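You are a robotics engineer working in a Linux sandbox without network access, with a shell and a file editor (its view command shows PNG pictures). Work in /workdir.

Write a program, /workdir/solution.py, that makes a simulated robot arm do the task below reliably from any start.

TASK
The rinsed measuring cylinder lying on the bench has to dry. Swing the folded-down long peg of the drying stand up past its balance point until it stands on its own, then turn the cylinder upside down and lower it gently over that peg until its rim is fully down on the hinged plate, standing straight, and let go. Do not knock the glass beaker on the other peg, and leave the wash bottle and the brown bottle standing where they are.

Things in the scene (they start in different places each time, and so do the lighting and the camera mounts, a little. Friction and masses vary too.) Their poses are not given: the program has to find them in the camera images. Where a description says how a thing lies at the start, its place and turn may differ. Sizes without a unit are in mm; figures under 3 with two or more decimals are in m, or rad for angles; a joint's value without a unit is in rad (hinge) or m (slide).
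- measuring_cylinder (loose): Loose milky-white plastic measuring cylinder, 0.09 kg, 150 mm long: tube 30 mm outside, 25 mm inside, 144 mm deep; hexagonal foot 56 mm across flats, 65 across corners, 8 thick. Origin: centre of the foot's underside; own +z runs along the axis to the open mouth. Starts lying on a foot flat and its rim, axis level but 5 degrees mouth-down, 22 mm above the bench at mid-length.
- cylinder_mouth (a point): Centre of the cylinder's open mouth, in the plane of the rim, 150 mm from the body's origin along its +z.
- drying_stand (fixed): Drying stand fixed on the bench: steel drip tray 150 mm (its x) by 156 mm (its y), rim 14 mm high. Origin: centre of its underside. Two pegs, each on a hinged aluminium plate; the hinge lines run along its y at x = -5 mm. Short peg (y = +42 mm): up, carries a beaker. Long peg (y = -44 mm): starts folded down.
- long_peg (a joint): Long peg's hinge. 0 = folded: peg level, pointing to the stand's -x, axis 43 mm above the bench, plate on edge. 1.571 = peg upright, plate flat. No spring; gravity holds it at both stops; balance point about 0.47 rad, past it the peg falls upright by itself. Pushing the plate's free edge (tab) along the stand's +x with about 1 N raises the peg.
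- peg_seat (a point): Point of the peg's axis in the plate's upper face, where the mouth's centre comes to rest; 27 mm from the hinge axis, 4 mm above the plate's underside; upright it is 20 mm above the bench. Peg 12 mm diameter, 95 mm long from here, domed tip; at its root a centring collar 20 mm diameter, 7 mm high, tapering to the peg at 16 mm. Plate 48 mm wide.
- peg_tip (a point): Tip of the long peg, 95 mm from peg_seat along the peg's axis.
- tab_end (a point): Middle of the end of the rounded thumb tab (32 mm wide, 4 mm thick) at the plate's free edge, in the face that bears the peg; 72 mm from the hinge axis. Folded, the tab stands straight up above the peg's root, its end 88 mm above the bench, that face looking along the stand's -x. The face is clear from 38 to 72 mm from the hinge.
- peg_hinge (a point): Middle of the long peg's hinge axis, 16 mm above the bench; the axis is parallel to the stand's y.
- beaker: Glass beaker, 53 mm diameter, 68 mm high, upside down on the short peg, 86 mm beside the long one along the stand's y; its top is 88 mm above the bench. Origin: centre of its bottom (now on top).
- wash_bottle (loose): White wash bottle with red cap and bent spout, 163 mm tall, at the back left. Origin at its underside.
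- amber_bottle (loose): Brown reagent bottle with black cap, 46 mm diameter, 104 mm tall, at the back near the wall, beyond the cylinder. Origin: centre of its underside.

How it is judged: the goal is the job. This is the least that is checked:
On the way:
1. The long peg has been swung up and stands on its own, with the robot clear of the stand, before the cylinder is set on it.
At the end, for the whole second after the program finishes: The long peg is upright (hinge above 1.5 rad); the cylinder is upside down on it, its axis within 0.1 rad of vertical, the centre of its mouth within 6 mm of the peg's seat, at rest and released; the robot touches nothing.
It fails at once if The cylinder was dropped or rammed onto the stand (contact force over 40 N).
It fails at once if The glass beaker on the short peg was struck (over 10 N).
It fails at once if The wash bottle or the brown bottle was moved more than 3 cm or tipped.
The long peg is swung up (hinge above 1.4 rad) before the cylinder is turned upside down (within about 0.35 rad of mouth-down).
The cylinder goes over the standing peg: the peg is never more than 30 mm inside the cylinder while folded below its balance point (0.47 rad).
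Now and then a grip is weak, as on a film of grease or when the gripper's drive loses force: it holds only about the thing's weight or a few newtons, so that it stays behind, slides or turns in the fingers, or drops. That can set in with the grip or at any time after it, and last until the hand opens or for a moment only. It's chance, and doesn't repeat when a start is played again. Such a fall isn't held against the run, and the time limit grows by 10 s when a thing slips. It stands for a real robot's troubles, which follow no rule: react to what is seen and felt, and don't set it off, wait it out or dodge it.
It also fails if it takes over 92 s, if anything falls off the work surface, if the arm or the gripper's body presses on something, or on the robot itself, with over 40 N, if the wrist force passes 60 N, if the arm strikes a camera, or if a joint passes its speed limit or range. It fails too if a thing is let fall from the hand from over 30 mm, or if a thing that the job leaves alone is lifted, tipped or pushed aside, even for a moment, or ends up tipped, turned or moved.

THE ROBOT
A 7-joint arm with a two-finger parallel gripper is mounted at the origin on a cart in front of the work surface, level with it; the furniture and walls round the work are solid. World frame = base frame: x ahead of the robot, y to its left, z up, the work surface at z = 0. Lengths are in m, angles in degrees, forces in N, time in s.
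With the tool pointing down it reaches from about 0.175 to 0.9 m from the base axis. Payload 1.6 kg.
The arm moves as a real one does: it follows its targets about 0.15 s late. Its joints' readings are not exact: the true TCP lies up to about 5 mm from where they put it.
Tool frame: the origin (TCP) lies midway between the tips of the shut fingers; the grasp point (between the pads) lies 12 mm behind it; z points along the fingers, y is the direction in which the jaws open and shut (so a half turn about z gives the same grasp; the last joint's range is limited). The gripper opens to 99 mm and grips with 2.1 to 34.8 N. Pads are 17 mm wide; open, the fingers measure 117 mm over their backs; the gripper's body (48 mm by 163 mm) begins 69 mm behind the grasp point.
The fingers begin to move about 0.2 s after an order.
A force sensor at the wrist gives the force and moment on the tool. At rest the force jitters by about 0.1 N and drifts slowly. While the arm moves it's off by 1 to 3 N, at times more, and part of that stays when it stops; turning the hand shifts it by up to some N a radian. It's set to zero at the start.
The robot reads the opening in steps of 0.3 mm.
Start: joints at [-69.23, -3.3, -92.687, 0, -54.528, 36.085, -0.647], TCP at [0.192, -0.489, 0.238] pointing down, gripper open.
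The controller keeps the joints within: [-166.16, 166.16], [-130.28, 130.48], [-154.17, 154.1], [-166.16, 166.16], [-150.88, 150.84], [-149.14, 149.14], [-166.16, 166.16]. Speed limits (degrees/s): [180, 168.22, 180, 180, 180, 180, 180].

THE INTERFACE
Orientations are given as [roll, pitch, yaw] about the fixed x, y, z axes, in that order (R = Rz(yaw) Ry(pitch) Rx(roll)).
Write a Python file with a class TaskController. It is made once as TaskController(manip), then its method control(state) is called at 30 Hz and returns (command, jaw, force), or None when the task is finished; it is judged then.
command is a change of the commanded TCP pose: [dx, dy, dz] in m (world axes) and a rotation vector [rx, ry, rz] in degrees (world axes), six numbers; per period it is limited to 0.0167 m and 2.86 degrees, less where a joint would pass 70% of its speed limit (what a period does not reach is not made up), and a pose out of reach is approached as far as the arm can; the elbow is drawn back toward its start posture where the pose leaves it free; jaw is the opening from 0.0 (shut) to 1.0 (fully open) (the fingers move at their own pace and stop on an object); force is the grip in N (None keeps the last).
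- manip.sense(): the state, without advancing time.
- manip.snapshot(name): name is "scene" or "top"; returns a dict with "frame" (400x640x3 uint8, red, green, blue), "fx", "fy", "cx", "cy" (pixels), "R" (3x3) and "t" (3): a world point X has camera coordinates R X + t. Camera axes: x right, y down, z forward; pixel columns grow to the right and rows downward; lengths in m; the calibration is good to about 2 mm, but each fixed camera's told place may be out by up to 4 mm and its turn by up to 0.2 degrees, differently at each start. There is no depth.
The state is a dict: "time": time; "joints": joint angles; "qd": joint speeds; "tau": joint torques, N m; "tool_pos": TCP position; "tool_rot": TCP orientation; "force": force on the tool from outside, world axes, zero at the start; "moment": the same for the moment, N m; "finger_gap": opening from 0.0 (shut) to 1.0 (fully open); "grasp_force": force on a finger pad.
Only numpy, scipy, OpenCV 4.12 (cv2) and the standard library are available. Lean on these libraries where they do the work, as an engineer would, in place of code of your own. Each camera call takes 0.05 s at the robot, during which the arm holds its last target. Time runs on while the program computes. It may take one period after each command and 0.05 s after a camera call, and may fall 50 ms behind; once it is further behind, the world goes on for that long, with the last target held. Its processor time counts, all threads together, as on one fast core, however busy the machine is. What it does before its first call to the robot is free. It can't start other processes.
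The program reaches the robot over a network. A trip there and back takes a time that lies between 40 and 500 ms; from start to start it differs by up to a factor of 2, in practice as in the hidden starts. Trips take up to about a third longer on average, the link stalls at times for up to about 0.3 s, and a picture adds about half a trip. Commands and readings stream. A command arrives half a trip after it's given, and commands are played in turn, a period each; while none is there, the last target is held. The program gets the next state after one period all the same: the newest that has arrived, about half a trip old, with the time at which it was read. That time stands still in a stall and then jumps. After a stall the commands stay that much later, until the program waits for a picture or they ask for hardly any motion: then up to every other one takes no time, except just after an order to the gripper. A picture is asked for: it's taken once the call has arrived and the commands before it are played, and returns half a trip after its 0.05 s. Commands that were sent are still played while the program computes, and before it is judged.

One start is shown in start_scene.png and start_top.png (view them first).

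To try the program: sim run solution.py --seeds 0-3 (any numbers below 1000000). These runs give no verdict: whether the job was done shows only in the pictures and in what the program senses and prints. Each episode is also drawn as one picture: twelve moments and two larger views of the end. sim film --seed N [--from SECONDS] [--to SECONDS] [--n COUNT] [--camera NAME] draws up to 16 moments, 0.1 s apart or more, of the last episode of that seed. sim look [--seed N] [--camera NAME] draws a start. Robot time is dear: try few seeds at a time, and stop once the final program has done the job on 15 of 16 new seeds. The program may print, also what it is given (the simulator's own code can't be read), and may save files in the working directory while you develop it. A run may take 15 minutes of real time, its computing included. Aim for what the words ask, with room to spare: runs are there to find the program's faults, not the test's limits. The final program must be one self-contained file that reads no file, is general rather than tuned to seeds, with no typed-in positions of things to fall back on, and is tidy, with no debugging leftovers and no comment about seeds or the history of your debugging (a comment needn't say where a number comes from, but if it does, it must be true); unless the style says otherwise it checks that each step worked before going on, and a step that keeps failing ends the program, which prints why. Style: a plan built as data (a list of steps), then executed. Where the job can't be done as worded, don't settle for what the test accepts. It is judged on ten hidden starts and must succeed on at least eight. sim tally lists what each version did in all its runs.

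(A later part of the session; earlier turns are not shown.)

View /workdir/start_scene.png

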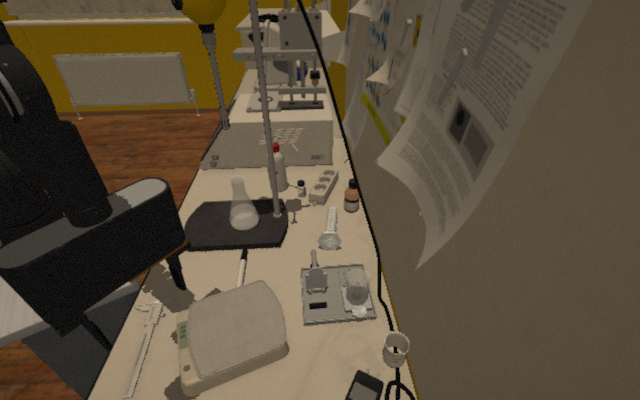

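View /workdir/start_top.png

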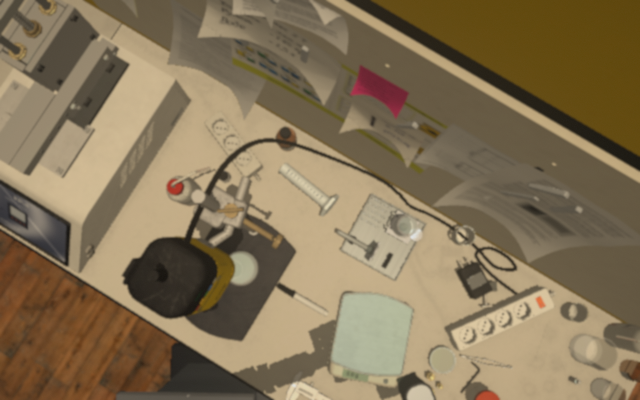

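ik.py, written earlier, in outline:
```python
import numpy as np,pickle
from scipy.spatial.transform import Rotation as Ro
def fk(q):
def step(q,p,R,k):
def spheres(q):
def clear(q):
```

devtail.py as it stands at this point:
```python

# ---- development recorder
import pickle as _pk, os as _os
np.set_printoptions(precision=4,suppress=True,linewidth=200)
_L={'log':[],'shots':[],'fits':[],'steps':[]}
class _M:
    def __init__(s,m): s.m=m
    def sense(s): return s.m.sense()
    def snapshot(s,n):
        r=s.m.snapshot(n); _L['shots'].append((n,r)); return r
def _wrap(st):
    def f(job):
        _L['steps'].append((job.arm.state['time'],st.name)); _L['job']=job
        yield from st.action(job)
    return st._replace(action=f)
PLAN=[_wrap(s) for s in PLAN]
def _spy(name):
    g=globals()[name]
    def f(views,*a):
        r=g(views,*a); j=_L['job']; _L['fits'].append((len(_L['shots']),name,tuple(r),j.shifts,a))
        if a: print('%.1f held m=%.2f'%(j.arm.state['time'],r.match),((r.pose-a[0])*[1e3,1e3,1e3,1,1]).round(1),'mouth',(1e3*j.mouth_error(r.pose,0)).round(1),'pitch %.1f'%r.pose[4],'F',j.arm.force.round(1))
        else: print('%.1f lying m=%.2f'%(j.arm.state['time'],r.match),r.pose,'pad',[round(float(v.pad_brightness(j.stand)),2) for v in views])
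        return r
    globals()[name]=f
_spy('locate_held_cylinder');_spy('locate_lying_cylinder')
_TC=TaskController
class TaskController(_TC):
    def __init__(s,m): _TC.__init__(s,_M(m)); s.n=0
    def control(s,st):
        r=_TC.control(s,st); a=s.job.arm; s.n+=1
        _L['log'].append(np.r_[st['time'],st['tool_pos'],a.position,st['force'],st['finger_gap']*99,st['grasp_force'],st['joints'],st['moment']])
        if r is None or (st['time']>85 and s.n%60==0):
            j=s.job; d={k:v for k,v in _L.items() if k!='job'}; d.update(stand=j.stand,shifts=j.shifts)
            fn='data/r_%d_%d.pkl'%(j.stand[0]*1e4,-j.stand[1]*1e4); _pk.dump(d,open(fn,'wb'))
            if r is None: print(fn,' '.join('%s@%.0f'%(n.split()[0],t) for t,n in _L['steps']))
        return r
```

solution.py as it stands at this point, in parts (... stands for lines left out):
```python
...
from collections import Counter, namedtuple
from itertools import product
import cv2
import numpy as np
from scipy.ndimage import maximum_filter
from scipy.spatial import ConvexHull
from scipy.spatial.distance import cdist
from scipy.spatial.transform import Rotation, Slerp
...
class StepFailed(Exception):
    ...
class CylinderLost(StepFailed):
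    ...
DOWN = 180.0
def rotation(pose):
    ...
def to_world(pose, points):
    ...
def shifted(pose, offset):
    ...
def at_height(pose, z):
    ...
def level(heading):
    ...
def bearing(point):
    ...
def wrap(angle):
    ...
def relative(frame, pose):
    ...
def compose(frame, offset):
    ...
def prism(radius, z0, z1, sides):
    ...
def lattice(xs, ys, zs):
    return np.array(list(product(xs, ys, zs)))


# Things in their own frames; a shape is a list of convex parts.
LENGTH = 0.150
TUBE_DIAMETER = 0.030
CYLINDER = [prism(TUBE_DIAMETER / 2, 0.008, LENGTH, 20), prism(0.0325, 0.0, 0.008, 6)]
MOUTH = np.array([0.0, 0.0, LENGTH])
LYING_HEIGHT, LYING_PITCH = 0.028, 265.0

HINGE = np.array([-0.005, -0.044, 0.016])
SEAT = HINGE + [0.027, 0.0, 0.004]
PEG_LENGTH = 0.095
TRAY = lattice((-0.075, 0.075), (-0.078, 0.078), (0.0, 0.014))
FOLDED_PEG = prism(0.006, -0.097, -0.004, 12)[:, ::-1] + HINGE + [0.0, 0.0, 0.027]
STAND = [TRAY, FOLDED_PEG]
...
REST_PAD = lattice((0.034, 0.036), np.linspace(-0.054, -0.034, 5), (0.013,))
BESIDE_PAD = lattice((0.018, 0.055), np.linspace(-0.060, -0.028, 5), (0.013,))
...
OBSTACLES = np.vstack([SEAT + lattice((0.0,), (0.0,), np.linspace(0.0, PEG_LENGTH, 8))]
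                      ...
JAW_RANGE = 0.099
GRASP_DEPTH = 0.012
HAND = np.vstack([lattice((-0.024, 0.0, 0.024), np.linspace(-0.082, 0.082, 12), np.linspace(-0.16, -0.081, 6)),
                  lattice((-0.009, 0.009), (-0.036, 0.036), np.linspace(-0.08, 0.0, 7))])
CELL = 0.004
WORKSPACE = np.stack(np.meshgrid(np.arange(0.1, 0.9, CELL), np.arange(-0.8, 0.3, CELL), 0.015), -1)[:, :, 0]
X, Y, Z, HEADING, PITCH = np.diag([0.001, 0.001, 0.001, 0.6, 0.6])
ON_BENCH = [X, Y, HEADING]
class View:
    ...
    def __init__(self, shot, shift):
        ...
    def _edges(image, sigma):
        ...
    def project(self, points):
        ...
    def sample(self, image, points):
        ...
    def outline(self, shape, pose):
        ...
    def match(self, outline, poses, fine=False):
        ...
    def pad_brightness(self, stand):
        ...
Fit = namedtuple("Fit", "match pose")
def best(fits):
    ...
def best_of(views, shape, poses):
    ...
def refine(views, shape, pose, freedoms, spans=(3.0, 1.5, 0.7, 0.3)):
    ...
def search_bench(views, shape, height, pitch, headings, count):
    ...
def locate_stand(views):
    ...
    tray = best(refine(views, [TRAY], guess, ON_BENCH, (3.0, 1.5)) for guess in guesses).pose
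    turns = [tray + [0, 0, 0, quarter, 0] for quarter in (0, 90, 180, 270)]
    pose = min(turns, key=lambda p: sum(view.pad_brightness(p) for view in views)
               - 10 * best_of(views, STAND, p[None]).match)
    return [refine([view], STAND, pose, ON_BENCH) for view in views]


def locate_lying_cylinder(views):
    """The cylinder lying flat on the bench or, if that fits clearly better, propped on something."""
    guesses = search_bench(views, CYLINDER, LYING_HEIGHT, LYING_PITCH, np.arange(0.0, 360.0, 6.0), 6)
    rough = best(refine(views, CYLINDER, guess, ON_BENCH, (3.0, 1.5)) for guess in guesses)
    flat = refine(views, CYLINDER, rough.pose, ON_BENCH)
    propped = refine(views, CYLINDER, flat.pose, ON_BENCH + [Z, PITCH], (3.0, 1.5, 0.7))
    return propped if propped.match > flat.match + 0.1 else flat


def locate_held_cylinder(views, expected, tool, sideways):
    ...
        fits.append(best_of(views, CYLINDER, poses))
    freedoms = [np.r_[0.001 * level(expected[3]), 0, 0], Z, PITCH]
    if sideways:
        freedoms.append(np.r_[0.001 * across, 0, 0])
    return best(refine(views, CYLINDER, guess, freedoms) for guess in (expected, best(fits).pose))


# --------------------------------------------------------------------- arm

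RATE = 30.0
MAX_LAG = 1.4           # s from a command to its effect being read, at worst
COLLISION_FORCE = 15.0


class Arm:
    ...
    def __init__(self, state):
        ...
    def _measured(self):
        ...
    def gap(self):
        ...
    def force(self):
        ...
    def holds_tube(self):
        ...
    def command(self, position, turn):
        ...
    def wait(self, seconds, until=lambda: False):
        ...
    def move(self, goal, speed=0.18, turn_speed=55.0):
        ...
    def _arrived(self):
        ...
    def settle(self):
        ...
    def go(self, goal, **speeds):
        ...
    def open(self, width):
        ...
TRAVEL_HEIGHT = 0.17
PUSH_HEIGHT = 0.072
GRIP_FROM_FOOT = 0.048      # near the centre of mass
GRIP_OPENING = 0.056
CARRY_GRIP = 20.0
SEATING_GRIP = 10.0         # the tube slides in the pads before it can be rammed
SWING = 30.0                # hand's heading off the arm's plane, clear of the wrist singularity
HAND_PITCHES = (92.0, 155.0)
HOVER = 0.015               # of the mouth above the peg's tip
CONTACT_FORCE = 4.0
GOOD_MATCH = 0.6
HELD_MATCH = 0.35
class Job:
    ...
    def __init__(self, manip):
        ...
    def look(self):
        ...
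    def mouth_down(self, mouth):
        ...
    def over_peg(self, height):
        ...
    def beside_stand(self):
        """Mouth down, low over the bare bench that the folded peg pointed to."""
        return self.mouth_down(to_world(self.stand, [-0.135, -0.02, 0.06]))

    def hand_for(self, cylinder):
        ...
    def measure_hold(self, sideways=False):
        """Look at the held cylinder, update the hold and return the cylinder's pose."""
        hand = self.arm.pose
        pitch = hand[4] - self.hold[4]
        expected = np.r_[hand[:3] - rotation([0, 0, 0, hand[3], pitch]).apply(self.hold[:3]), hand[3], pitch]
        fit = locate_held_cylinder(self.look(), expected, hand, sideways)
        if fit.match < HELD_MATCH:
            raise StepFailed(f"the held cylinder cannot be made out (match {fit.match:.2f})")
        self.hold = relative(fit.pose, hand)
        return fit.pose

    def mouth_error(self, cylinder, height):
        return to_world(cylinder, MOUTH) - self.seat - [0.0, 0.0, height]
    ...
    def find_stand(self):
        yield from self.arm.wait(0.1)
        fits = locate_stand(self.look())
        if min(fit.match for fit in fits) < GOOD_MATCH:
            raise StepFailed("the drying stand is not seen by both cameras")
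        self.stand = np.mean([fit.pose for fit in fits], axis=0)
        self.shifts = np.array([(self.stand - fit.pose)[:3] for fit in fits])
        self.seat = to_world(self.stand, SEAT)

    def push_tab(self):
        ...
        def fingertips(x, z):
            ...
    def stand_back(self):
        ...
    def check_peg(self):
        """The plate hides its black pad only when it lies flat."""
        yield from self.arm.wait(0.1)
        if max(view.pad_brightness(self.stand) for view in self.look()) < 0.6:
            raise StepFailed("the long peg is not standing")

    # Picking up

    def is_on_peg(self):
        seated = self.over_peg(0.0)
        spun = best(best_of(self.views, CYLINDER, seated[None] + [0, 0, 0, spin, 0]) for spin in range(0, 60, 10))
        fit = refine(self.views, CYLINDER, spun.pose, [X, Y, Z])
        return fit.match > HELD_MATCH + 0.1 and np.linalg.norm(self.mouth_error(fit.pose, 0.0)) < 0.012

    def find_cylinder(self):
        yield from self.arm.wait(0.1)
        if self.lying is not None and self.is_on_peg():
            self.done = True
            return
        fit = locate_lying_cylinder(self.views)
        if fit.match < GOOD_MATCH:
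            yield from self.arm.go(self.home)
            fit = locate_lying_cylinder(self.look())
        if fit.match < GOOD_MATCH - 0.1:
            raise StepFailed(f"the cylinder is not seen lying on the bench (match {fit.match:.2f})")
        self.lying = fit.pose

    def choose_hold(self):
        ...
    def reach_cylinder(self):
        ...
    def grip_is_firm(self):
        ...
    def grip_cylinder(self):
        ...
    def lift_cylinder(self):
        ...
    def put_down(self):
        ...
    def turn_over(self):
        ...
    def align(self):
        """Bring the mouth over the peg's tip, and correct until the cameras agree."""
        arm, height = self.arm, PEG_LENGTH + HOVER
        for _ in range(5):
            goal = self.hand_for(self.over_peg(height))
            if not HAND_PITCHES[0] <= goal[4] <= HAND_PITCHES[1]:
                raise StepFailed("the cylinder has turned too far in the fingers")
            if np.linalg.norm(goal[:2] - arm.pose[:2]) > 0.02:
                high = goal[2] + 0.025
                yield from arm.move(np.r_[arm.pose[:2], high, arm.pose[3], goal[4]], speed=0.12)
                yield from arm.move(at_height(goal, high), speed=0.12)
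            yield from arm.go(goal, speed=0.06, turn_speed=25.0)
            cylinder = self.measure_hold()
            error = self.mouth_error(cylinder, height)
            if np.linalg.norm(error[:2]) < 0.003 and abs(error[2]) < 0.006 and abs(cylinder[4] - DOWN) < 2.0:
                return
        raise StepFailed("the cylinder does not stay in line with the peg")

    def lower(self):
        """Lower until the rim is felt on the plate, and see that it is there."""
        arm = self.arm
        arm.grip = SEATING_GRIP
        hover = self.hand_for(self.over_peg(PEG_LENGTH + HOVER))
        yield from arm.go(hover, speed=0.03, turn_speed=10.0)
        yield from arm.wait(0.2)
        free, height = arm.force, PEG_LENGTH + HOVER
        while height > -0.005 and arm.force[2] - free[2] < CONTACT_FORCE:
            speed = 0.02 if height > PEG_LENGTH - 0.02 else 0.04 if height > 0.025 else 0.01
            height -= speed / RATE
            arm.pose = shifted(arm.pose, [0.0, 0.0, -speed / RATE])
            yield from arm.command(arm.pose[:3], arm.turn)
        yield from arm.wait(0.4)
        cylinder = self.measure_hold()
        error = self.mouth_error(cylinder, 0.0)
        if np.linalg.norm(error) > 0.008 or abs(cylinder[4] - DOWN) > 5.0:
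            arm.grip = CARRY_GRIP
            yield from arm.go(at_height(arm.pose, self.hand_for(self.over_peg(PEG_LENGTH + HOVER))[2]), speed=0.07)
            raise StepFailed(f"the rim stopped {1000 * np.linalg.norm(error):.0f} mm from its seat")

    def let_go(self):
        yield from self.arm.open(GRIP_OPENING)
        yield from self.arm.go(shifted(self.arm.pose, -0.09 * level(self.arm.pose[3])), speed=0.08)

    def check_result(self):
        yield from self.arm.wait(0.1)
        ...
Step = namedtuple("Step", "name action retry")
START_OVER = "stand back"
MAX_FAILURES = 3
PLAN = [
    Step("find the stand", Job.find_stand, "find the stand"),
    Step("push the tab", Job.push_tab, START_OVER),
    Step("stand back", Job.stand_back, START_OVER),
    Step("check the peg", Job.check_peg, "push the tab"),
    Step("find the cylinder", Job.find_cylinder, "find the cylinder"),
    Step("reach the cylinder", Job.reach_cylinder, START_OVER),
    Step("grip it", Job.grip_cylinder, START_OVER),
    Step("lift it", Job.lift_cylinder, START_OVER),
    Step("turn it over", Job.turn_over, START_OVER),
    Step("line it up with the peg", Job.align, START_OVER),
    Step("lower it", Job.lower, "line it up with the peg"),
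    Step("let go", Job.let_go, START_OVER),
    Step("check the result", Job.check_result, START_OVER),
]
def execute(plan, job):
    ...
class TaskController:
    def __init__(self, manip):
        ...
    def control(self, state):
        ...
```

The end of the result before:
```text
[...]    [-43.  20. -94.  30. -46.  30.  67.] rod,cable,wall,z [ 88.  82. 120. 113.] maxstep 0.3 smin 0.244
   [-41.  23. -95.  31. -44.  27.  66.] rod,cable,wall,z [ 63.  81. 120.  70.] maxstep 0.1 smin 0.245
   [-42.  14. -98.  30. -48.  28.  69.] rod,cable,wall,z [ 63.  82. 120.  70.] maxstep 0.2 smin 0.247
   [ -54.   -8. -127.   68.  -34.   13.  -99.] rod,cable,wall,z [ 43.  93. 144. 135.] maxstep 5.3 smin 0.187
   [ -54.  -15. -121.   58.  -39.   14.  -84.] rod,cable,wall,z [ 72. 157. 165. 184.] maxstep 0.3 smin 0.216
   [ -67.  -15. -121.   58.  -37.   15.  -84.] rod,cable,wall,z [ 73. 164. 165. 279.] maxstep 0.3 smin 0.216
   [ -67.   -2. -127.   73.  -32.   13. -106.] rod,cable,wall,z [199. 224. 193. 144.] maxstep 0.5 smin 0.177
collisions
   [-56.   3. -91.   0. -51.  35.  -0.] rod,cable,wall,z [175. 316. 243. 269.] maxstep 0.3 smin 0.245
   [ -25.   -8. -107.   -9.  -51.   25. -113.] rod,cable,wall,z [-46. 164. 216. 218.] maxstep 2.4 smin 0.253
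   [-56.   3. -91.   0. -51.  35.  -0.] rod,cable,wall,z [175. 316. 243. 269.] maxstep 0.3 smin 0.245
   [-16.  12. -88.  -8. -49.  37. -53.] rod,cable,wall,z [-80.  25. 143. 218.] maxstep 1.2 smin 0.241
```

```bash
cd /workdir; python3 - <<'E'
s=open('solution.py').read()
def rep(a,b):
    global s
    assert s.count(a)==1,a
    s=s.replace(a,b)
rep("CYLINDER = [prism(TUBE_DIAMETER / 2, 0.008, LENGTH, 20), prism(0.0325, 0.0, 0.008, 6)]","FOOT = prism(0.0325, 0.0, 0.008, 6)\nCYLINDER = [prism(TUBE_DIAMETER / 2, 0.008, LENGTH, 20), FOOT]")
rep("[-0.135, -0.02, 0.06]","[-0.128, 0.0, 0.06]")
rep('''# --------------------------------------------------------------------- arm
''','''def locate_foot(scene, seated):
    """The foot of the upturned cylinder near its `seated` pose. Unlike the tube,
    it stands out against the bench when the cylinder is on the peg."""
    across = scene.R[0] * [1, 1, 0]
    steps = np.arange(-0.04, 0.041, 0.004)
    offsets = np.array([np.r_[a * across + [0, 0, z], 0, 0] for a, z in product(steps, steps)])
    rough = best(best_of([scene], [FOOT], seated + offsets + [0, 0, 0, spin, 0]) for spin in range(0, 60, 10))
    return refine([scene], [FOOT], rough.pose, [np.r_[0.001 * across, 0, 0], Z, HEADING])


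# --------------------------------------------------------------------- arm
''')
a=s.index("    def is_on_peg");b=s.index("    def find_cylinder")
s=s[:a]+'''    def is_on_peg(self):
        seated = self.over_peg(0.0)
        fit = locate_foot(self.views[1], seated)
        return fit.match > HELD_MATCH and np.linalg.norm((fit.pose - seated)[:3]) < 0.010

'''+s[b:]
a=s.index("        cylinder = self.measure_hold()\n        error = self.mouth_error(cylinder, 0.0)");b=s.index("    def let_go")
s=s[:a]+'''        self.look()
        if not self.is_on_peg():
            arm.grip = CARRY_GRIP
            yield from arm.go(shifted(hover, [0.0, 0.0, 0.04]), speed=0.07)
            self.measure_hold()
            raise StepFailed("the cylinder did not go down to the plate")

'''+s[b:]
open('solution.py','w').write(s)
s=open('devtail.py').read()
rep("        if a: print(","        if name=='locate_foot': print('%.1f foot m=%.2f'%(j.arm.state['time'],r.match),((r.pose-a[0])*[1e3,1e3,1e3,1,1]).round(1),'F',j.arm.force.round(1))\n        elif a: print(")
rep("_spy('locate_held_cylinder')","_spy('locate_foot');_spy('locate_held_cylinder')")
rep("(st['time']>85 and s.n%60==0)","(st['time']>36 and s.n%60==0) or (s.n%60==0 and len(_L['steps'])>1 and len({n for _,n in _L['steps']})<len(_L['steps']))")
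open('devtail.py','w').write(s)
E
cat solution.py devtail.py > dev.py; sim run dev.py --seeds 2-7
```

```text
seed 2: stopped at 16.94 s: the arm or the gripper's body pressed on something with over 40 N (arm forearm on stand_homogeniser_carriage_c10) (16.94 s, 0.47 s of it while the program computed)
  peaks (forces smoothed over 0.04 s; joint_speed as a share of its limit): {'wrist_N': 2.72, 'joint_speed': 0.43}
  printed:
    8.4 lying m=0.91 [  0.528   -0.2883   0.028  203.94   265.    ] pad [0.98, 1.05]
seed 3: ran (34.18 s, 0.68 s of it while the program computed)
  peaks (forces smoothed over 0.04 s; joint_speed as a share of its limit): {'wrist_N': 11.8, 'joint_speed': 0.53}
  printed:
    8.2 lying m=0.91 [  0.559   -0.3022   0.028  229.98   265.    ] pad [0.8, 1.1]
    18.8 held m=0.74 [-3.8  1.5 -6.3  0.  -0.7] mouth [ 98.8 121.   33.7] pitch 179.3 F [-1.   0.4 -1.8]
    22.4 held m=0.48 [ 0.  -0.  -0.2  0.   0. ] mouth [  0.   -0.  109.8] pitch 180.0 F [-1.2  0.1 -1.9]
    29.8 foot m=0.65 [ 1.  -0.6 -2.5  1.7  0. ] F [-2.3  2.  11.1]
    32.3 foot m=0.84 [-0.9  0.6 -3.2  0.9  0. ] F [-0.9  0.1 -0.9]
    The cylinder stands on the peg.
    data/r_5247_4560.pkl find@0 push@0 stand@6 check@8 find@8 reach@8 grip@13 lift@14 turn@14 line@19 lower@22 let@30 check@32
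seed 4: ran (33.9 s, 0.71 s of it while the program computed)
  peaks (forces smoothed over 0.04 s; joint_speed as a share of its limit): {'wrist_N': 13.13, 'joint_speed': 0.51}
  printed:
    8.5 lying m=0.82 [  0.5523  -0.3088   0.028  226.2    265.    ] pad [0.89, 1.1]
    18.8 held m=0.77 [-7.7  5.3 -2.2  0.  -1.6] mouth [112.2 110.4  37.9] pitch 178.4 F [ 1.4 -1.1 -1.1]
    22.3 held m=0.46 [ 0.   0.  -1.2  0.   0.2] mouth [ -0.6   0.1 108.8] pitch 180.2 F [ 1.6 -0.6 -1.2]
    29.7 foot m=0.71 [ 1.8 -1.2 -1.8  0.4  0. ] F [-0.3  2.7 12.3]
    32.1 foot m=0.88 [ 0.7 -0.4 -1.5  0.4  0. ] F [ 0.8 -1.2 -0.3]
    The cylinder stands on the peg.
    data/r_5569_4397.pkl find@0 push@0 stand@6 check@8 find@8 reach@8 grip@13 lift@14 turn@14 line@19 lower@22 let@30 check@32
seed 5: ran (34.5 s, 0.73 s of it while the program computed)
  peaks (forces smoothed over 0.04 s; joint_speed as a share of its limit): {'wrist_N': 13.36, 'joint_speed': 0.52}
  printed:
    8.5 lying m=0.76 [  0.6155  -0.3076   0.028  242.4    265.    ] pad [0.95, 1.07]
    18.9 held m=0.73 [ 1.8  4.7 -1.5  0.   4.2] mouth [ 94.5 120.7  38.9] pitch 184.2 F [-4.2 -2.6 -4.5]
    22.4 held m=0.41 [-2.2  0.3  0.4  0.  -1.1] mouth [  0.8  -0.1 110.4] pitch 178.9 F [-4.  -1.3 -5. ]
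    30.2 foot m=0.60 [ 2.5 -1.7  0.8  1.5  0. ] F [-6.3 -1.1  9.1]
    32.7 foot m=0.70 [ 0.3 -0.2 -1.5  2.8  0. ] F [-4.1 -1.5 -4.6]
    The cylinder stands on the peg.
    data/r_5230_3849.pkl find@0 push@0 stand@6 check@8 find@8 reach@8 grip@13 lift@14 turn@15 line@19 lower@22 let@30 check@33
seed 6: ran (34.96 s, 0.85 s of it while the program computed)
  peaks (forces smoothed over 0.04 s; joint_speed as a share of its limit): {'wrist_N': 12.64, 'joint_speed': 0.52}
  printed:
    8.4 lying m=0.88 [  0.5777  -0.343    0.028  223.14   265.    ] pad [0.87, 1.16]
    19.1 held m=0.80 [-2.2  3.7  0.3  0.  -0.9] mouth [101.2 123.   40.3] pitch 179.1 F [-2.  -0.5 -2.3]
    22.9 held m=0.50 [-0.4  0.1 -1.1  0.   0.5] mouth [ -1.6   0.4 108.9] pitch 180.5 F [-1.1 -0.1 -2.7]
    30.6 foot m=0.71 [ 2.3 -1.5 -0.   0.9  0. ] F [-3.4  0.1 11.1]
    33.1 foot m=0.82 [ 0.7 -0.4 -1.5 -1.   0. ] F [-1.2 -0.7 -1.6]
    The cylinder stands on the peg.
    data/r_5234_4508.pkl find@0 push@0 stand@6 check@8 find@8 reach@8 grip@13 lift@14 turn@15 line@19 lower@23 let@31 check@33
seed 7: ran (35.5 s, 0.84 s of it while the program computed)
  peaks (forces smoothed over 0.04 s; joint_speed as a share of its limit): {'wrist_N': 12.67, 'joint_speed': 0.52}
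  printed:
    8.6 lying m=0.94 [  0.576   -0.3171   0.028  241.98   265.    ] pad [0.82, 1.12]
    19.2 held m=0.69 [-3.8  3.6 -1.5  0.  -1.1] mouth [109.5 114.4  38.5] pitch 178.9 F [-2.8  0.5 -1.9]
    23.0 held m=0.46 [-0.5  0.1 -0.8  0.   0. ] mouth [ -0.5   0.1 109.2] pitch 180.0 F [-3.3  0.9 -2. ]
    30.8 foot m=0.74 [ 2.3 -1.6 -1.5  0.7  0. ] F [-5.1  2.5 11.7]
    33.6 foot m=0.88 [ 0.6 -0.4 -2.2  0.1  0. ] F [-2.7  1.1 -0.9]
    The cylinder stands on the peg.
    data/r_5253_4249.pkl find@0 push@0 stand@6 check@8 find@8 reach@9 grip@13 lift@14 turn@15 line@19 lower@23 let@31 check@33
seed 2 drawn, picture: /workdir/pics/film_21_2.png
seed 3 drawn, picture: /workdir/pics/film_21_3.png
seed 4 drawn, picture: /workdir/pics/film_21_4.png
seed 5 drawn, picture: /workdir/pics/film_21_5.png
seed 6 drawn, picture: /workdir/pics/film_21_6.png
seed 7 drawn, picture: /workdir/pics/film_21_7.png
6 run
```

View /workdir/pics/film_21_2.png

```bash
cd /workdir; sim film --seed 2 --from 14.8 --to 16.9 --n 6 --camera top; cat > an.py <<'E'
from ik import *
import glob
for f in sorted(glob.glob('data/r_*')):
    d=pickle.load(open(f,'rb'));L=np.array(d['log']);c=np.array([clear(np.radians(q)) for q in L[::3,12:19]]);i=c[:,0].argmin()
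    print(f,c.min(0),L[3*i,0],L[3*i,12:19],fk(np.radians(L[3*i,12:19]))[3][4]*1000)
for t in np.arange(13,19,.4): q=L[np.searchsorted(L[:,0],t),12:19];print('%.1f'%t,q,fk(np.radians(q))[3][4]*1000,clear(np.radians(q)))
E
python3 an.py
```

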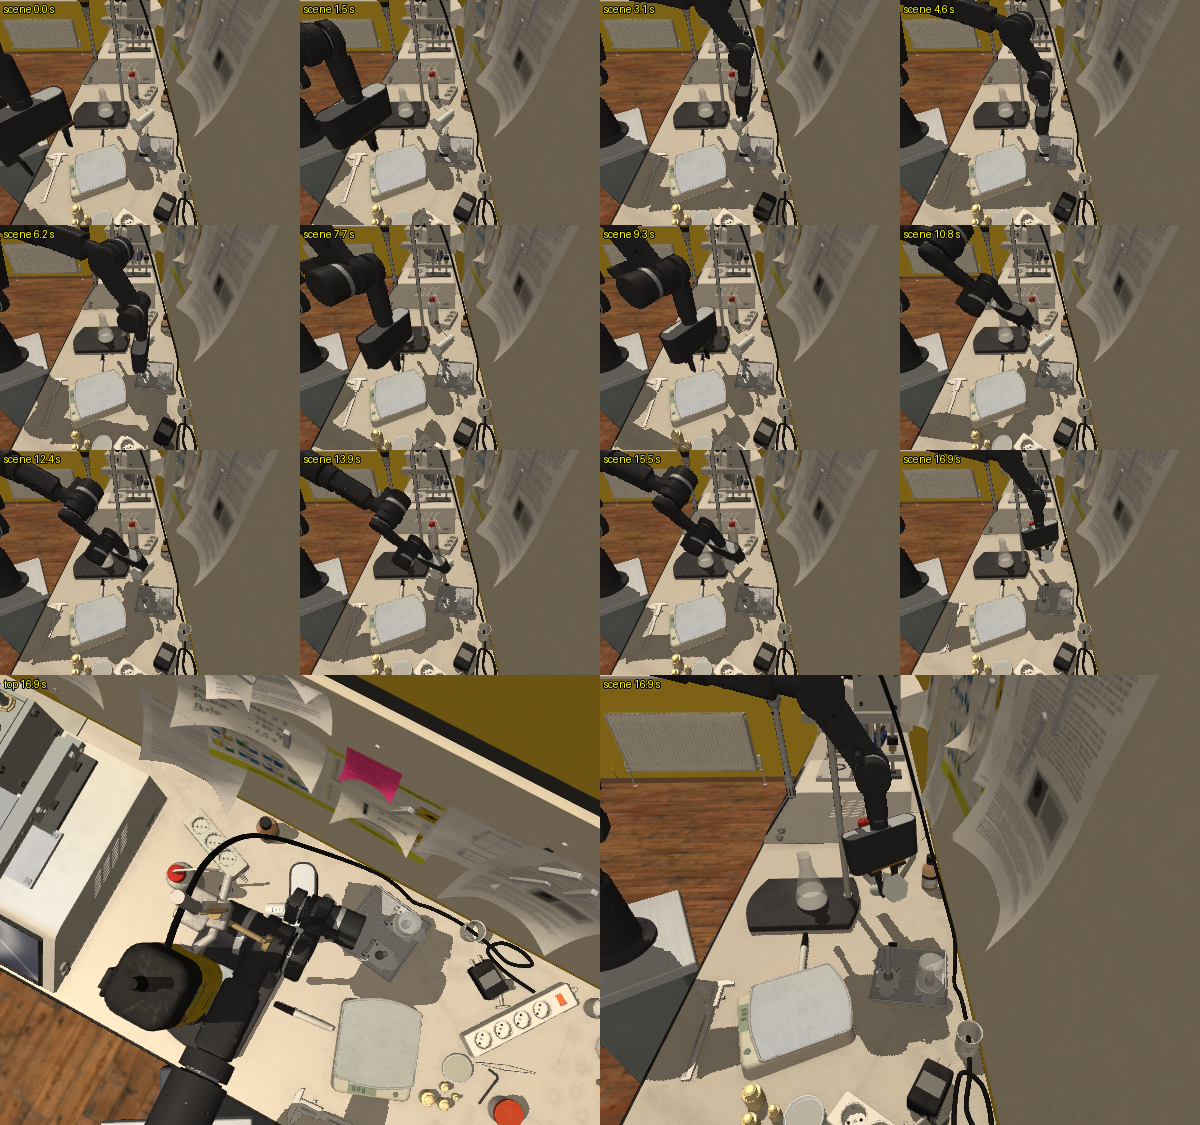

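```text
picture: /workdir/pics/part_2_2.png
data/r_5230_3849.pkl [ -0. -12.  27.  70.] 3.3333 [-34.  11. -89.   0. -47.  33.  -9.] [ 439. -293.  550.]
data/r_5234_4508.pkl [45. 18. 44. 70.] 3.25 [-39.  16. -83.   0. -45.  35. -15.] [ 438. -352.  547.]
data/r_5247_4560.pkl [49. 48. 80. 70.] 3.025 [-40.  17. -83.   0. -45.  35. -16.] [ 440. -357.  547.]
data/r_5253_4249.pkl [23. 23. 56. 70.] 3.4083 [-37.  15. -85.   0. -46.  34.  -8.] [ 444. -328.  548.]
data/r_5569_4397.pkl [30. 52. 83. 70.] 3.1833 [-36.  20. -79.   0. -44.  37.  -5.] [ 474. -340.  545.]
13.0 [-43.  24. -94.  33. -41.  25.  76.] [ 414. -375.  383.] [85. 58. 83. 70.]
13.4 [-43.  24. -94.  33. -41.  25.  76.] [ 414. -375.  383.] [85. 58. 83. 70.]
13.8 [-43.  24. -94.  33. -41.  25.  76.] [ 414. -375.  383.] [85. 58. 83. 70.]
14.2 [-43.  23. -93.  33. -42.  25.  77.] [ 413. -374.  402.] [85. 53. 83. 90.]
14.6 [-43.  22. -93.  33. -42.  26.  77.] [ 412. -374.  407.] [85. 53. 84. 96.]
15.0 [-44.  16. -96.  32. -44.  26.  78.] [ 390. -364.  444.] [ 82.  69. 105. 133.]
15.4 [-43.  16. -96.  31. -44.  26.  77.] [ 389. -360.  447.] [ 83.  70. 107. 134.]
15.8 [-42.  14. -97.  29. -44.  24.  70.] [ 393. -344.  459.] [ 88.  62. 103. 135.]
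16.2 [-40.  11. -99.  26. -42.  21.  58.] [ 393. -320.  472.] [ 84.  55. 102. 137.]
16.6 [ -38.    7. -102.   24.  -40.   16.   42.] [ 384. -296.  478.] [ 73.  52. 107. 138.]
17.0 [ -38.    3. -107.   26.  -37.   10.   17.] [ 363. -275.  474.] [ 64.  60. 121. 143.]
17.4 [ -40.    0. -112.   36.  -34.    6.  -17.] [ 334. -274.  457.] [ 79.  76. 139. 152.]
17.8 [ -44.   -0. -115.   51.  -32.    6.  -53.] [ 307. -286.  434.] [ 76.  90. 129. 164.]
18.2 [ -48.    2. -116.   63.  -32.    8.  -81.] [ 291. -303.  415.] [ 86.  96. 108. 176.]
18.6 [ -49.    3. -116.   68.  -33.   10.  -95.] [ 285. -315.  405.] [ 93.  95.  97. 182.]
```

```bash
cd /workdir; cat > ov.py <<'E'
import pickle,glob,sys
from solution import *
rows=[]
for f in (sys.argv[1:] or sorted(glob.glob('data/r_*'))):
    d=pickle.load(open(f,'rb'));row=[]
    for n,name,(m,p),sh,a in d['fits']:
        if name=='locate_lying_cylinder':continue
        for k in (0,1):
            shot=d['shots'][n-2+k][1];v=View(shot,sh[k]);c=v.project(to_world(p,[0,0,.06])).astype(int);o=c-[38,50];Z_=3
            im=cv2.resize(shot['frame'][o[1]:o[1]+100,o[0]:o[0]+76],None,fx=Z_,fy=Z_,interpolation=cv2.INTER_CUBIC)
            ol=v.outline(CYLINDER,p)
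            for q in v.project(to_world(p,ol[0])): cv2.circle(im,tuple(((q-o+.5)*Z_).astype(int).tolist()),0,(255,0,0))
            cv2.putText(im,'%.2f'%v.match(ol,p[None],True)[0],(2,14),0,.5,(0,255,0));row.append(im)
    while len(row)%8: row.append(row[0]*0)
    rows+=[np.hstack(row[i:i+8]) for i in range(0,len(row),8)]
cv2.imwrite('m.png',np.vstack(rows)[:,:,::-1])
E
python3 ov.py
```

View /workdir/m.png

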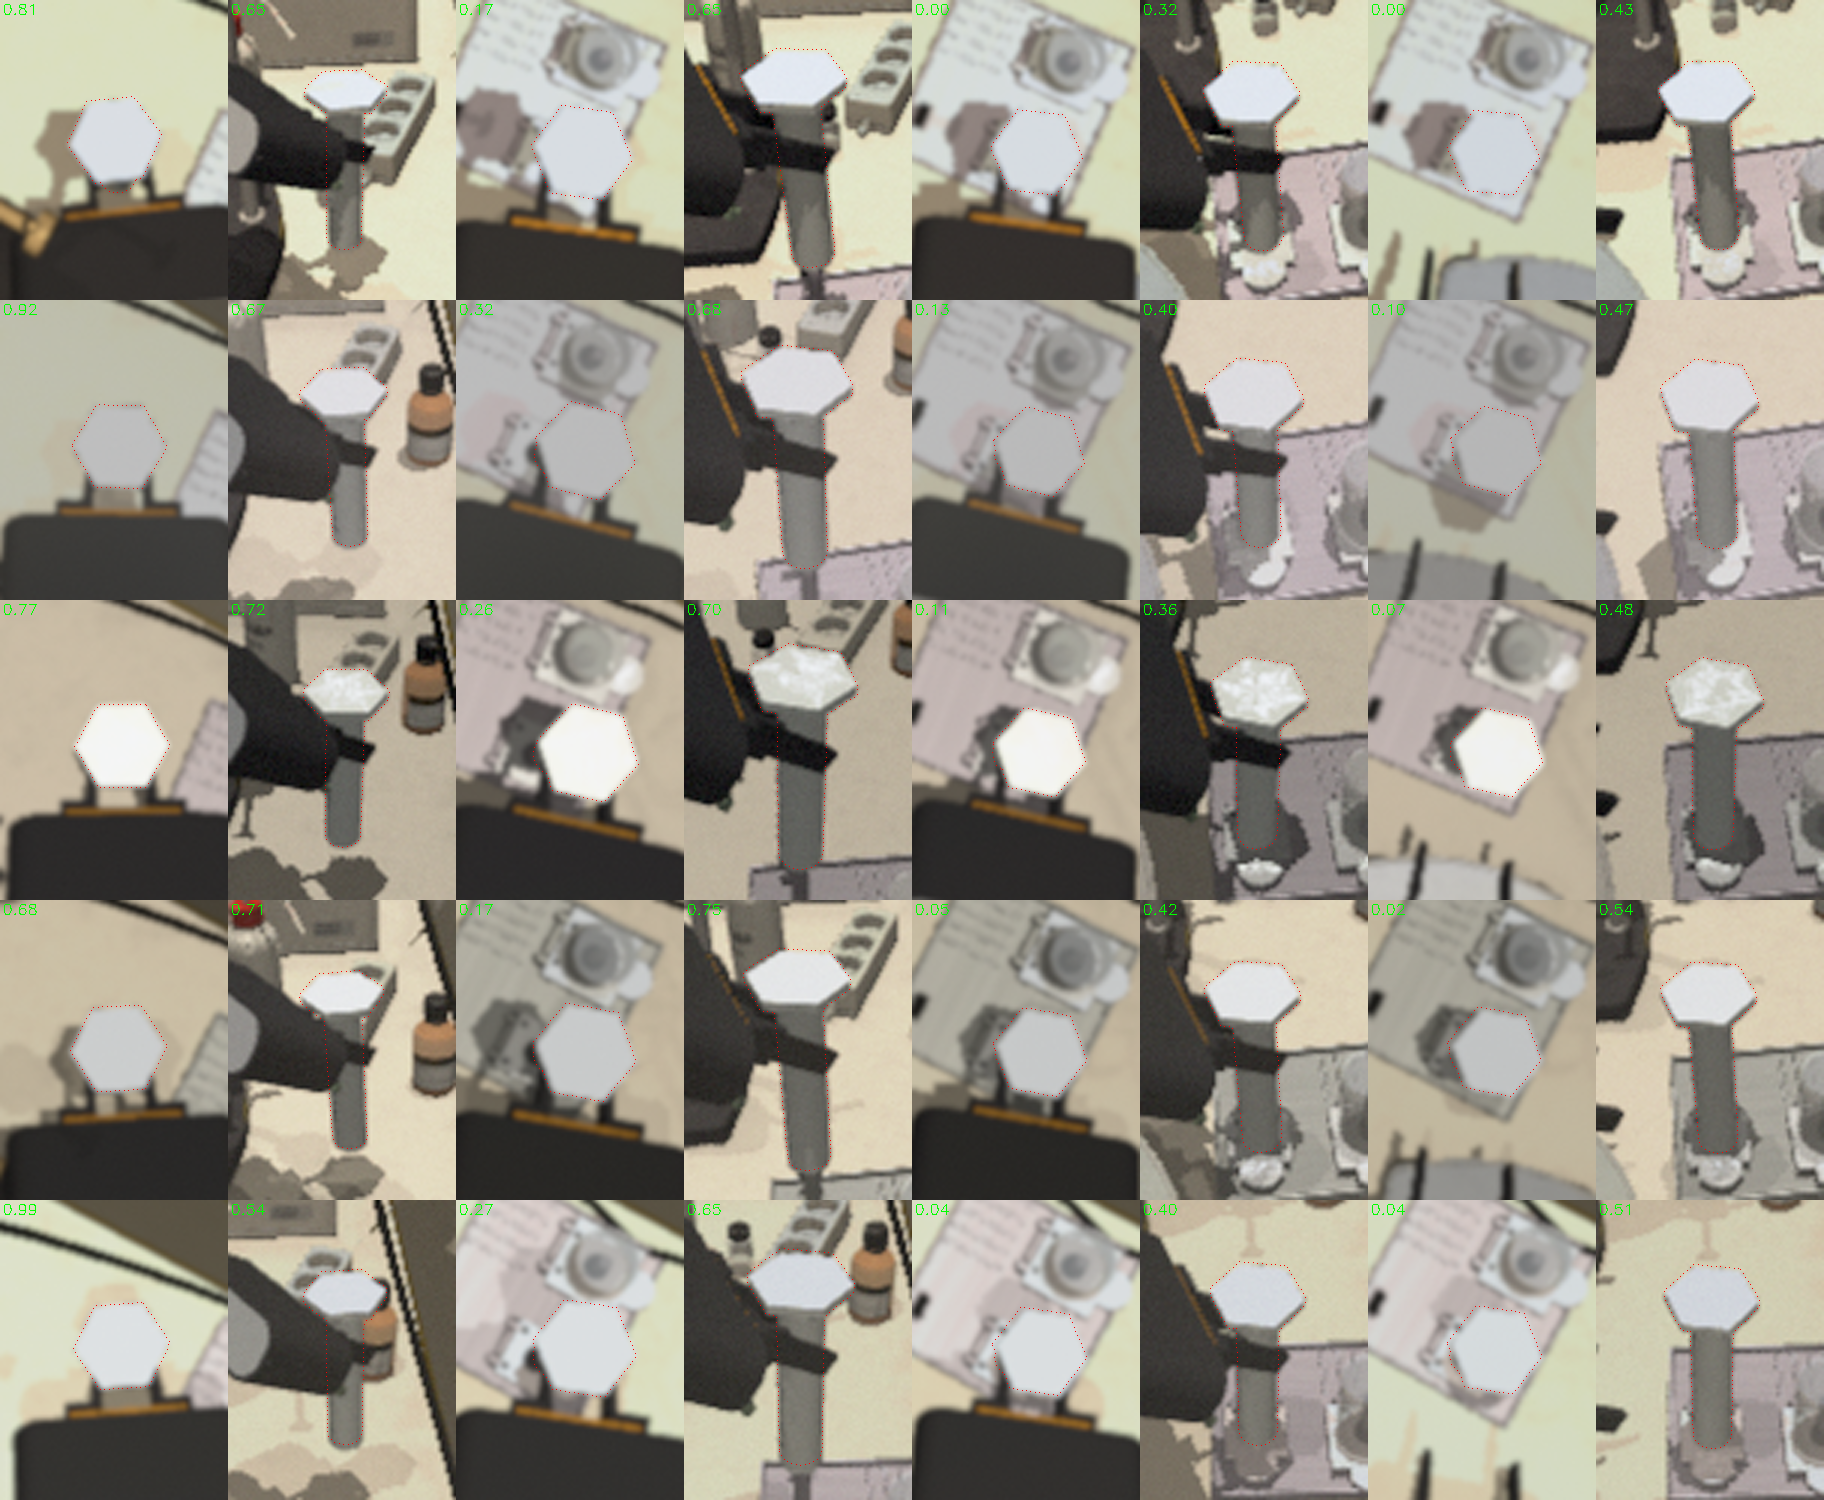

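```bash
cd /workdir; cat > probe_tail.py <<'E'
def touch(job):
    a=job.arm; a.opening=0.
    yield from a.go(np.array([.64,-.335,.18,-27,165.]))
    yield from a.wait(.3); f=a.force; peak=0
    for i in range(100):
        a.pose=shifted(a.pose,.0006*level(-5)); yield from a.command(a.pose[:3],a.turn)
        peak=max(peak,np.linalg.norm(a.force-f))
        if peak>4: break
    yield from a.wait(.5)
    print(i,a.pose,peak,a.force-f); job.done=True
PLAN=[Step('t',touch,'t')]
E
cat solution.py probe_tail.py > p2.py; sim run p2.py --seeds 5
python3 - <<'E'
import pickle,numpy as np
np.set_printoptions(precision=1,suppress=True,linewidth=200)
L=np.array(pickle.load(open('data/r_5230_3849.pkl','rb'))['log'])
for r in L[::6]:
    if 3<r[0]<7 or 11<r[0]<16 or 22<r[0]<32: print('%.1f'%r[0],r[1:4]*1e3,(r[4:7]-r[1:4])*1e3,r[7:10],r[10:12])
E
```

```text
seed 5: stopped at 2.37 s: the arm or the gripper's body pressed on something with over 40 N (arm forearm on stand_homogeniser_carriage_c8) (2.37 s)
  peaks (forces smoothed over 0.04 s; joint_speed as a share of its limit): {'wrist_N': 6.61, 'joint_speed': 0.14}
seed 5 drawn, picture: /workdir/pics/film_22_5.png
1 run
3.0 [ 496.7 -334.5  139.9] [1.8 0.8 0.1] [-0.6 -1.3 -0.1] [0.5 0. ]
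3.2 [ 498.2 -334.   140.2] [ 0.4  0.4 -9.3] [-1.1 -1.4  0.1] [0.5 0. ]
3.4 [ 499.3 -334.6  138.6] [ -0.8   0.9 -35.1] [-1.8 -1.6  0.5] [0.5 0. ]
3.6 [ 498.9 -334.1  117.1] [ -0.3   0.4 -39.2] [-2.  -0.9 -0.6] [0.5 0. ]
3.8 [ 497.9 -333.3   90.6] [  0.5  -0.5 -18.6] [-1.  -1.2 -1.1] [0.5 0. ]
4.0 [ 498.1 -333.5   74.1] [-1.3 -3.7 -2.1] [-0.4 -1.4 -0. ] [0.5 0. ]
4.2 [ 498.3 -334.8   72.7] [-4.8 -9.4 -0.7] [-0.9 -1.2  0.3] [0.5 0. ]
4.4 [ 495.8 -339.7   72.2] [ -6.9 -14.4  -0.2] [-0.5 -0.8  0.3] [0.5 0. ]
4.6 [ 491.8 -348.4   72.1] [ -8.5 -17.7  -0.1] [-0.7 -0.6 -0.2] [0.5 0. ]
4.8 [ 486.2 -360.2   72. ] [ -8.9 -18.6  -0. ] [-1.1 -0.3 -1. ] [0.5 0.4]
5.0 [ 480.2 -372.5   71.9] [ -8.6 -18.3   0.1] [-0.7  0.2 -0.4] [0.5 0.2]
5.2 [ 474.7 -384.6   72. ] [ -8.  -16.6  -0. ] [-1.1 -1.3  0.3] [0.5 0. ]
5.4 [ 469.3 -396.    72. ] [ -6.1 -12.8  -0. ] [-1.4 -1.2 -0.6] [0.5 0. ]
5.6 [ 464.8 -405.3   72. ] [-3.6 -7.4  0. ] [-1.6 -1.6 -0.3] [0.5 0. ]
5.8 [ 462.3 -410.7   72. ] [-1.3 -2.5  3.2] [-1.3 -1.7  0.8] [0.5 0. ]
6.0 [ 461.2 -413.1   72.5] [-0.1 -0.2 24.6] [-1.1 -1.1 -0.5] [0.5 0. ]
6.2 [ 460.7 -412.9   87.2] [ 0.3 -0.4 38.8] [-1.8 -1.1 -0.6] [0.5 0. ]
6.4 [ 461.6 -413.7  114.4] [-0.5  0.5 27.3] [-0.8 -1.2 -1. ] [0.5 0. ]
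6.6 [ 461.8 -414.   136.7] [-12.   -1.7   9.5] [-0.7 -0.6 -0.3] [0.5 0. ]
6.8 [ 457.9 -414.3  142.6] [-46.2  -9.8  17.7] [-0.8 -1.4 -0.8] [0.5 0. ]
11.2 [ 587.  -263.9  143. ] [ 28.  -12.  -58.1] [ 1.  -2.   0.6] [56.  0.]
11.4 [ 599.2 -269.1  117.5] [ 27.2 -11.8 -55.8] [ 0.3 -2.  -0.1] [56.  0.]
11.6 [ 614.4 -275.6   83.6] [ 14.5  -6.5 -26.9] [ 1.8 -1.5  0.3] [56.  0.]
11.8 [ 624.3 -279.9   61.5] [ 4.5 -2.2 -4.8] [ 0.4 -3.2 -0.1] [56.  0.]
12.0 [ 628.3 -281.8   56.7] [ 0.6 -0.2 -0.1] [ 1.1 -2.5  0.6] [56.  0.]
12.2 [ 629.1 -282.5   57.8] [ 1.1  3.1 -6.3] [ 1.1 -2.8  0.6] [56.  0.]
12.4 [ 630.1 -281.8   56.4] [  3.1   8.  -15.9] [ 1.1 -2.9  0.8] [56.  0.]
12.6 [ 632.  -277.    46.7] [  4.7   9.9 -19.1] [ 0.6 -2.9  0.7] [56.  0.]
12.8 [ 634.9 -270.3   33.7] [  4.5   8.4 -16.4] [ 1.  -3.   1.4] [56.  0.]
13.0 [ 638.  -264.2   21.8] [ 2.4  4.3 -8.4] [ 0.2 -2.8  0.1] [56.  0.]
13.2 [ 639.9 -260.5   14.6] [ 0.6  0.6 -1.2] [ 0.6 -2.6 -0.2] [56.  0.]
13.3 [ 640.4 -260.1   13.6] [ 0.   0.2 -0.2] [ 1.  -2.7  0.4] [56.  0.]
13.6 [ 640.6 -260.3   13.6] [-0.2  0.4 -0.2] [ 0.8 -2.9  0.4] [52.8  0. ]
13.8 [ 640.6 -260.2   13.5] [-0.1  0.3 -0.1] [ 0.9 -3.4  1.5] [28.5 19.9]
14.0 [ 640.5 -260.1   13.5] [-0.1  0.2  2. ] [ 1.  -3.3  1.6] [28.5 19.9]
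14.2 [ 640.4 -259.9   13.5] [ 0.  -0.  14.9] [ 0.9 -2.7  0.3] [28.5 20. ]
14.4 [ 639.9 -259.1   19.7] [ 0.5 -0.8 18.5] [ 1.2 -3.1 -1.2] [28.5 20. ]
14.6 [ 641.1 -259.9   34.2] [-0.7  0.   4.2] [ 1.2 -2.8  0.2] [28.5 20. ]
14.8 [ 641.  -259.8   38.9] [-4.4  1.4  6.1] [ 0.7 -2.9 -0.1] [28.5 20. ]
15.0 [ 639.6 -259.4   39.4] [-16.6   6.6  29.1] [ 1.5 -2.8 -0.1] [28.5 20. ]
15.2 [ 628.6 -255.    56.8] [-11.4   4.4  21.7] [-0.2 -2.4  0.3] [28.5 20. ]
15.3 [ 624.4 -253.5   67.1] [-7.5  2.8 12.2] [-0.6 -2.4 -0.2] [28.5 20. ]
15.6 [ 617.2 -251.    78.7] [-1.1 -0.2  2.7] [ 0.8 -2.5 -0.8] [28.5 20. ]
15.8 [ 615.8 -250.9   77.4] [-0.9 -1.   7.2] [ 0.6 -2.4 -0.7] [28.5 20. ]
16.0 [ 615.7 -251.4   81.5] [-2.5 -1.5  7.3] [ 0.1 -2.9  0. ] [28.5 20. ]
22.0 [ 485.1 -391.5  252.1] [ -0.6  -0.9 -19.3] [-4.2 -1.8 -4.4] [28.5 20. ]
22.2 [ 484.9 -391.8  241.5] [ -0.5  -0.6 -14.2] [-3.4 -0.7 -4.3] [28.5 20. ]
22.4 [ 484.4 -391.4  227.2] [ 0.1 -1.   0.1] [-4.  -1.3 -5. ] [28.5 20. ]
23.3 [ 484.5 -392.5  227.5] [ 0.8 -0.  -0.6] [-4.6 -1.3 -5.1] [28.5 10. ]
23.5 [ 484.5 -393.2  227.5] [ 1.1  0.6 -0.8] [-4.4 -1.2 -4.8] [28.5 10. ]
23.7 [ 485.6 -393.   227.3] [-0.   0.4 -0.6] [-4.5 -1.7 -5.1] [28.5 10. ]
23.9 [ 485.6 -392.6  226.7] [-0.  0. -2.] [-4.4 -1.6 -4.9] [28.5 10. ]
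24.1 [ 485.7 -392.6  226.3] [-0.1  0.  -5.6] [-4.5 -2.  -5. ] [28.5 10. ]
24.3 [ 486.  -392.3  222.8] [-0.4 -0.3 -6.2] [-4.2 -1.2 -4.6] [28.5 10. ]
24.5 [ 485.8 -392.3  218.6] [-0.2 -0.3 -5.9] [-4.3 -1.6 -5.3] [28.5 10. ]
24.7 [ 485.7 -392.6  215.1] [-0.1  0.  -6.4] [-3.9 -1.4 -5. ] [28.5 10. ]
24.9 [ 485.6 -392.6  211.2] [-0.   0.1 -6.5] [-3.8 -1.8 -5. ] [28.5 10. ]
25.1 [ 485.6 -392.7  207. ] [-0.   0.1 -6.3] [-3.7 -1.3 -5.1] [28.5 10. ]
25.3 [ 485.6 -392.7  202.9] [-0.   0.1 -6.2] [-4.3 -1.7 -5. ] [28.5 10. ]
25.5 [ 485.6 -392.7  198.9] [-0.   0.1 -6.2] [-4.  -1.4 -4.6] [28.5 10. ]
25.7 [ 485.6 -392.7  194.7] [-0.   0.1 -8.7] [-3.8 -1.1 -4.7] [28.5 10. ]
25.9 [ 485.7 -392.8  190.3] [ -0.1   0.2 -12.3] [-4.4 -1.5 -4.1] [28.5 10. ]
26.1 [ 485.6 -392.6  182.2] [  0.    0.1 -12.2] [-5.  -1.2 -4.5] [28.5 10. ]
26.3 [ 485.6 -392.7  174.2] [ -0.    0.1 -12.2] [-4.7 -1.3 -5. ] [28.5 10. ]
26.5 [ 485.6 -392.7  166. ] [ -0.    0.1 -12. ] [-3.7 -0.9 -5.4] [28.5 10. ]
26.7 [ 485.6 -392.7  158.4] [ -0.    0.1 -12.3] [-4.3 -1.1 -4.6] [28.5 10. ]
26.9 [ 485.6 -392.7  150. ] [ -0.    0.1 -10. ] [-4.1 -1.  -4.3] [28.5 10. ]
27.1 [ 485.6 -392.7  143.1] [ 0.   0.1 -5. ] [-3.3 -2.1 -5.5] [28.5 10. ]
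27.3 [ 485.6 -392.7  139. ] [ 0.   0.1 -3. ] [-4.2 -1.4 -4.8] [28.5 10. ]
27.4 [ 485.6 -393.   137.8] [ 0.   0.4 -3.8] [-4.  -1.4 -4.9] [28.5 10. ]
27.7 [ 485.5 -392.9  135.3] [ 0.1  0.3 -3.2] [-4.1 -1.8 -4.5] [28.5 10. ]
27.9 [ 485.6 -392.9  134.7] [-0.   0.3 -4.7] [-4.3 -1.5 -5.1] [28.5 10. ]
28.1 [ 485.6 -392.7  132.5] [ 0.   0.1 -4.4] [-4.4 -1.4 -4.6] [28.5 10. ]
28.3 [ 485.6 -392.7  130.5] [-0.   0.1 -4.5] [-4.2 -1.2 -5.3] [28.5 10. ]
28.5 [ 485.6 -392.7  128.5] [-0.   0.1 -4.5] [-4.4 -1.3 -4.9] [28.5 10. ]
28.7 [ 485.6 -392.7  126.6] [-0.   0.1 -4.6] [-4.6 -1.5 -4.8] [28.5 10. ]
28.9 [ 485.6 -392.7  124.5] [-0.   0.1 -4.5] [-4.3 -1.7 -5.1] [28.5 10. ]
29.1 [ 485.6 -392.7  122.6] [-0.   0.1 -4.6] [-4.3 -1.7 -5.4] [28.5 10. ]
29.3 [ 485.6 -392.6  120.5] [-0.   0.1 -4.5] [-4.2 -1.3 -4.9] [28.5 10. ]
29.5 [ 485.6 -392.6  118.6] [-0.   0.  -4.5] [-4.4 -1.3 -4.7] [28.5 10. ]
29.7 [ 485.7 -392.6  116.6] [-0.1 -0.  -4.6] [-4.3 -1.5 -4.9] [28.5 10. ]
29.9 [ 486.2 -392.8  115.8] [-0.6  0.2 -4.5] [-6.5 -1.   3. ] [28.5 10. ]
30.1 [ 486.9 -393.   115.7] [-1.4  0.5 -4.4] [-6.5 -0.9  7.5] [28.5 10. ]
30.8 [ 487.5 -393.1  115.6] [-1.9  0.6 -4.3] [-6.5 -1.   8.9] [28.5 10. ]
31.0 [ 487.5 -393.1  115.7] [-1.9  0.6 -4.3] [-6.4 -1.   8.7] [28.5 10. ]
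31.2 [ 485.6 -392.5  111.2] [-0.2 -0.   0.2] [-4.3 -1.7 -4.2] [54.4  0. ]
31.4 [ 485.5 -392.6  110.9] [-8.8  1.5  0.5] [-4.3 -1.4 -4. ] [56.  0.]
31.6 [ 481.4 -392.1  110.8] [-24.2   4.1   0.5] [-4.2 -2.  -4.2] [56.  0.]
31.8 [ 467.9 -389.8  111.1] [-34.9   5.7   0.2] [-4.1 -1.5 -4.4] [56.  0.]
```

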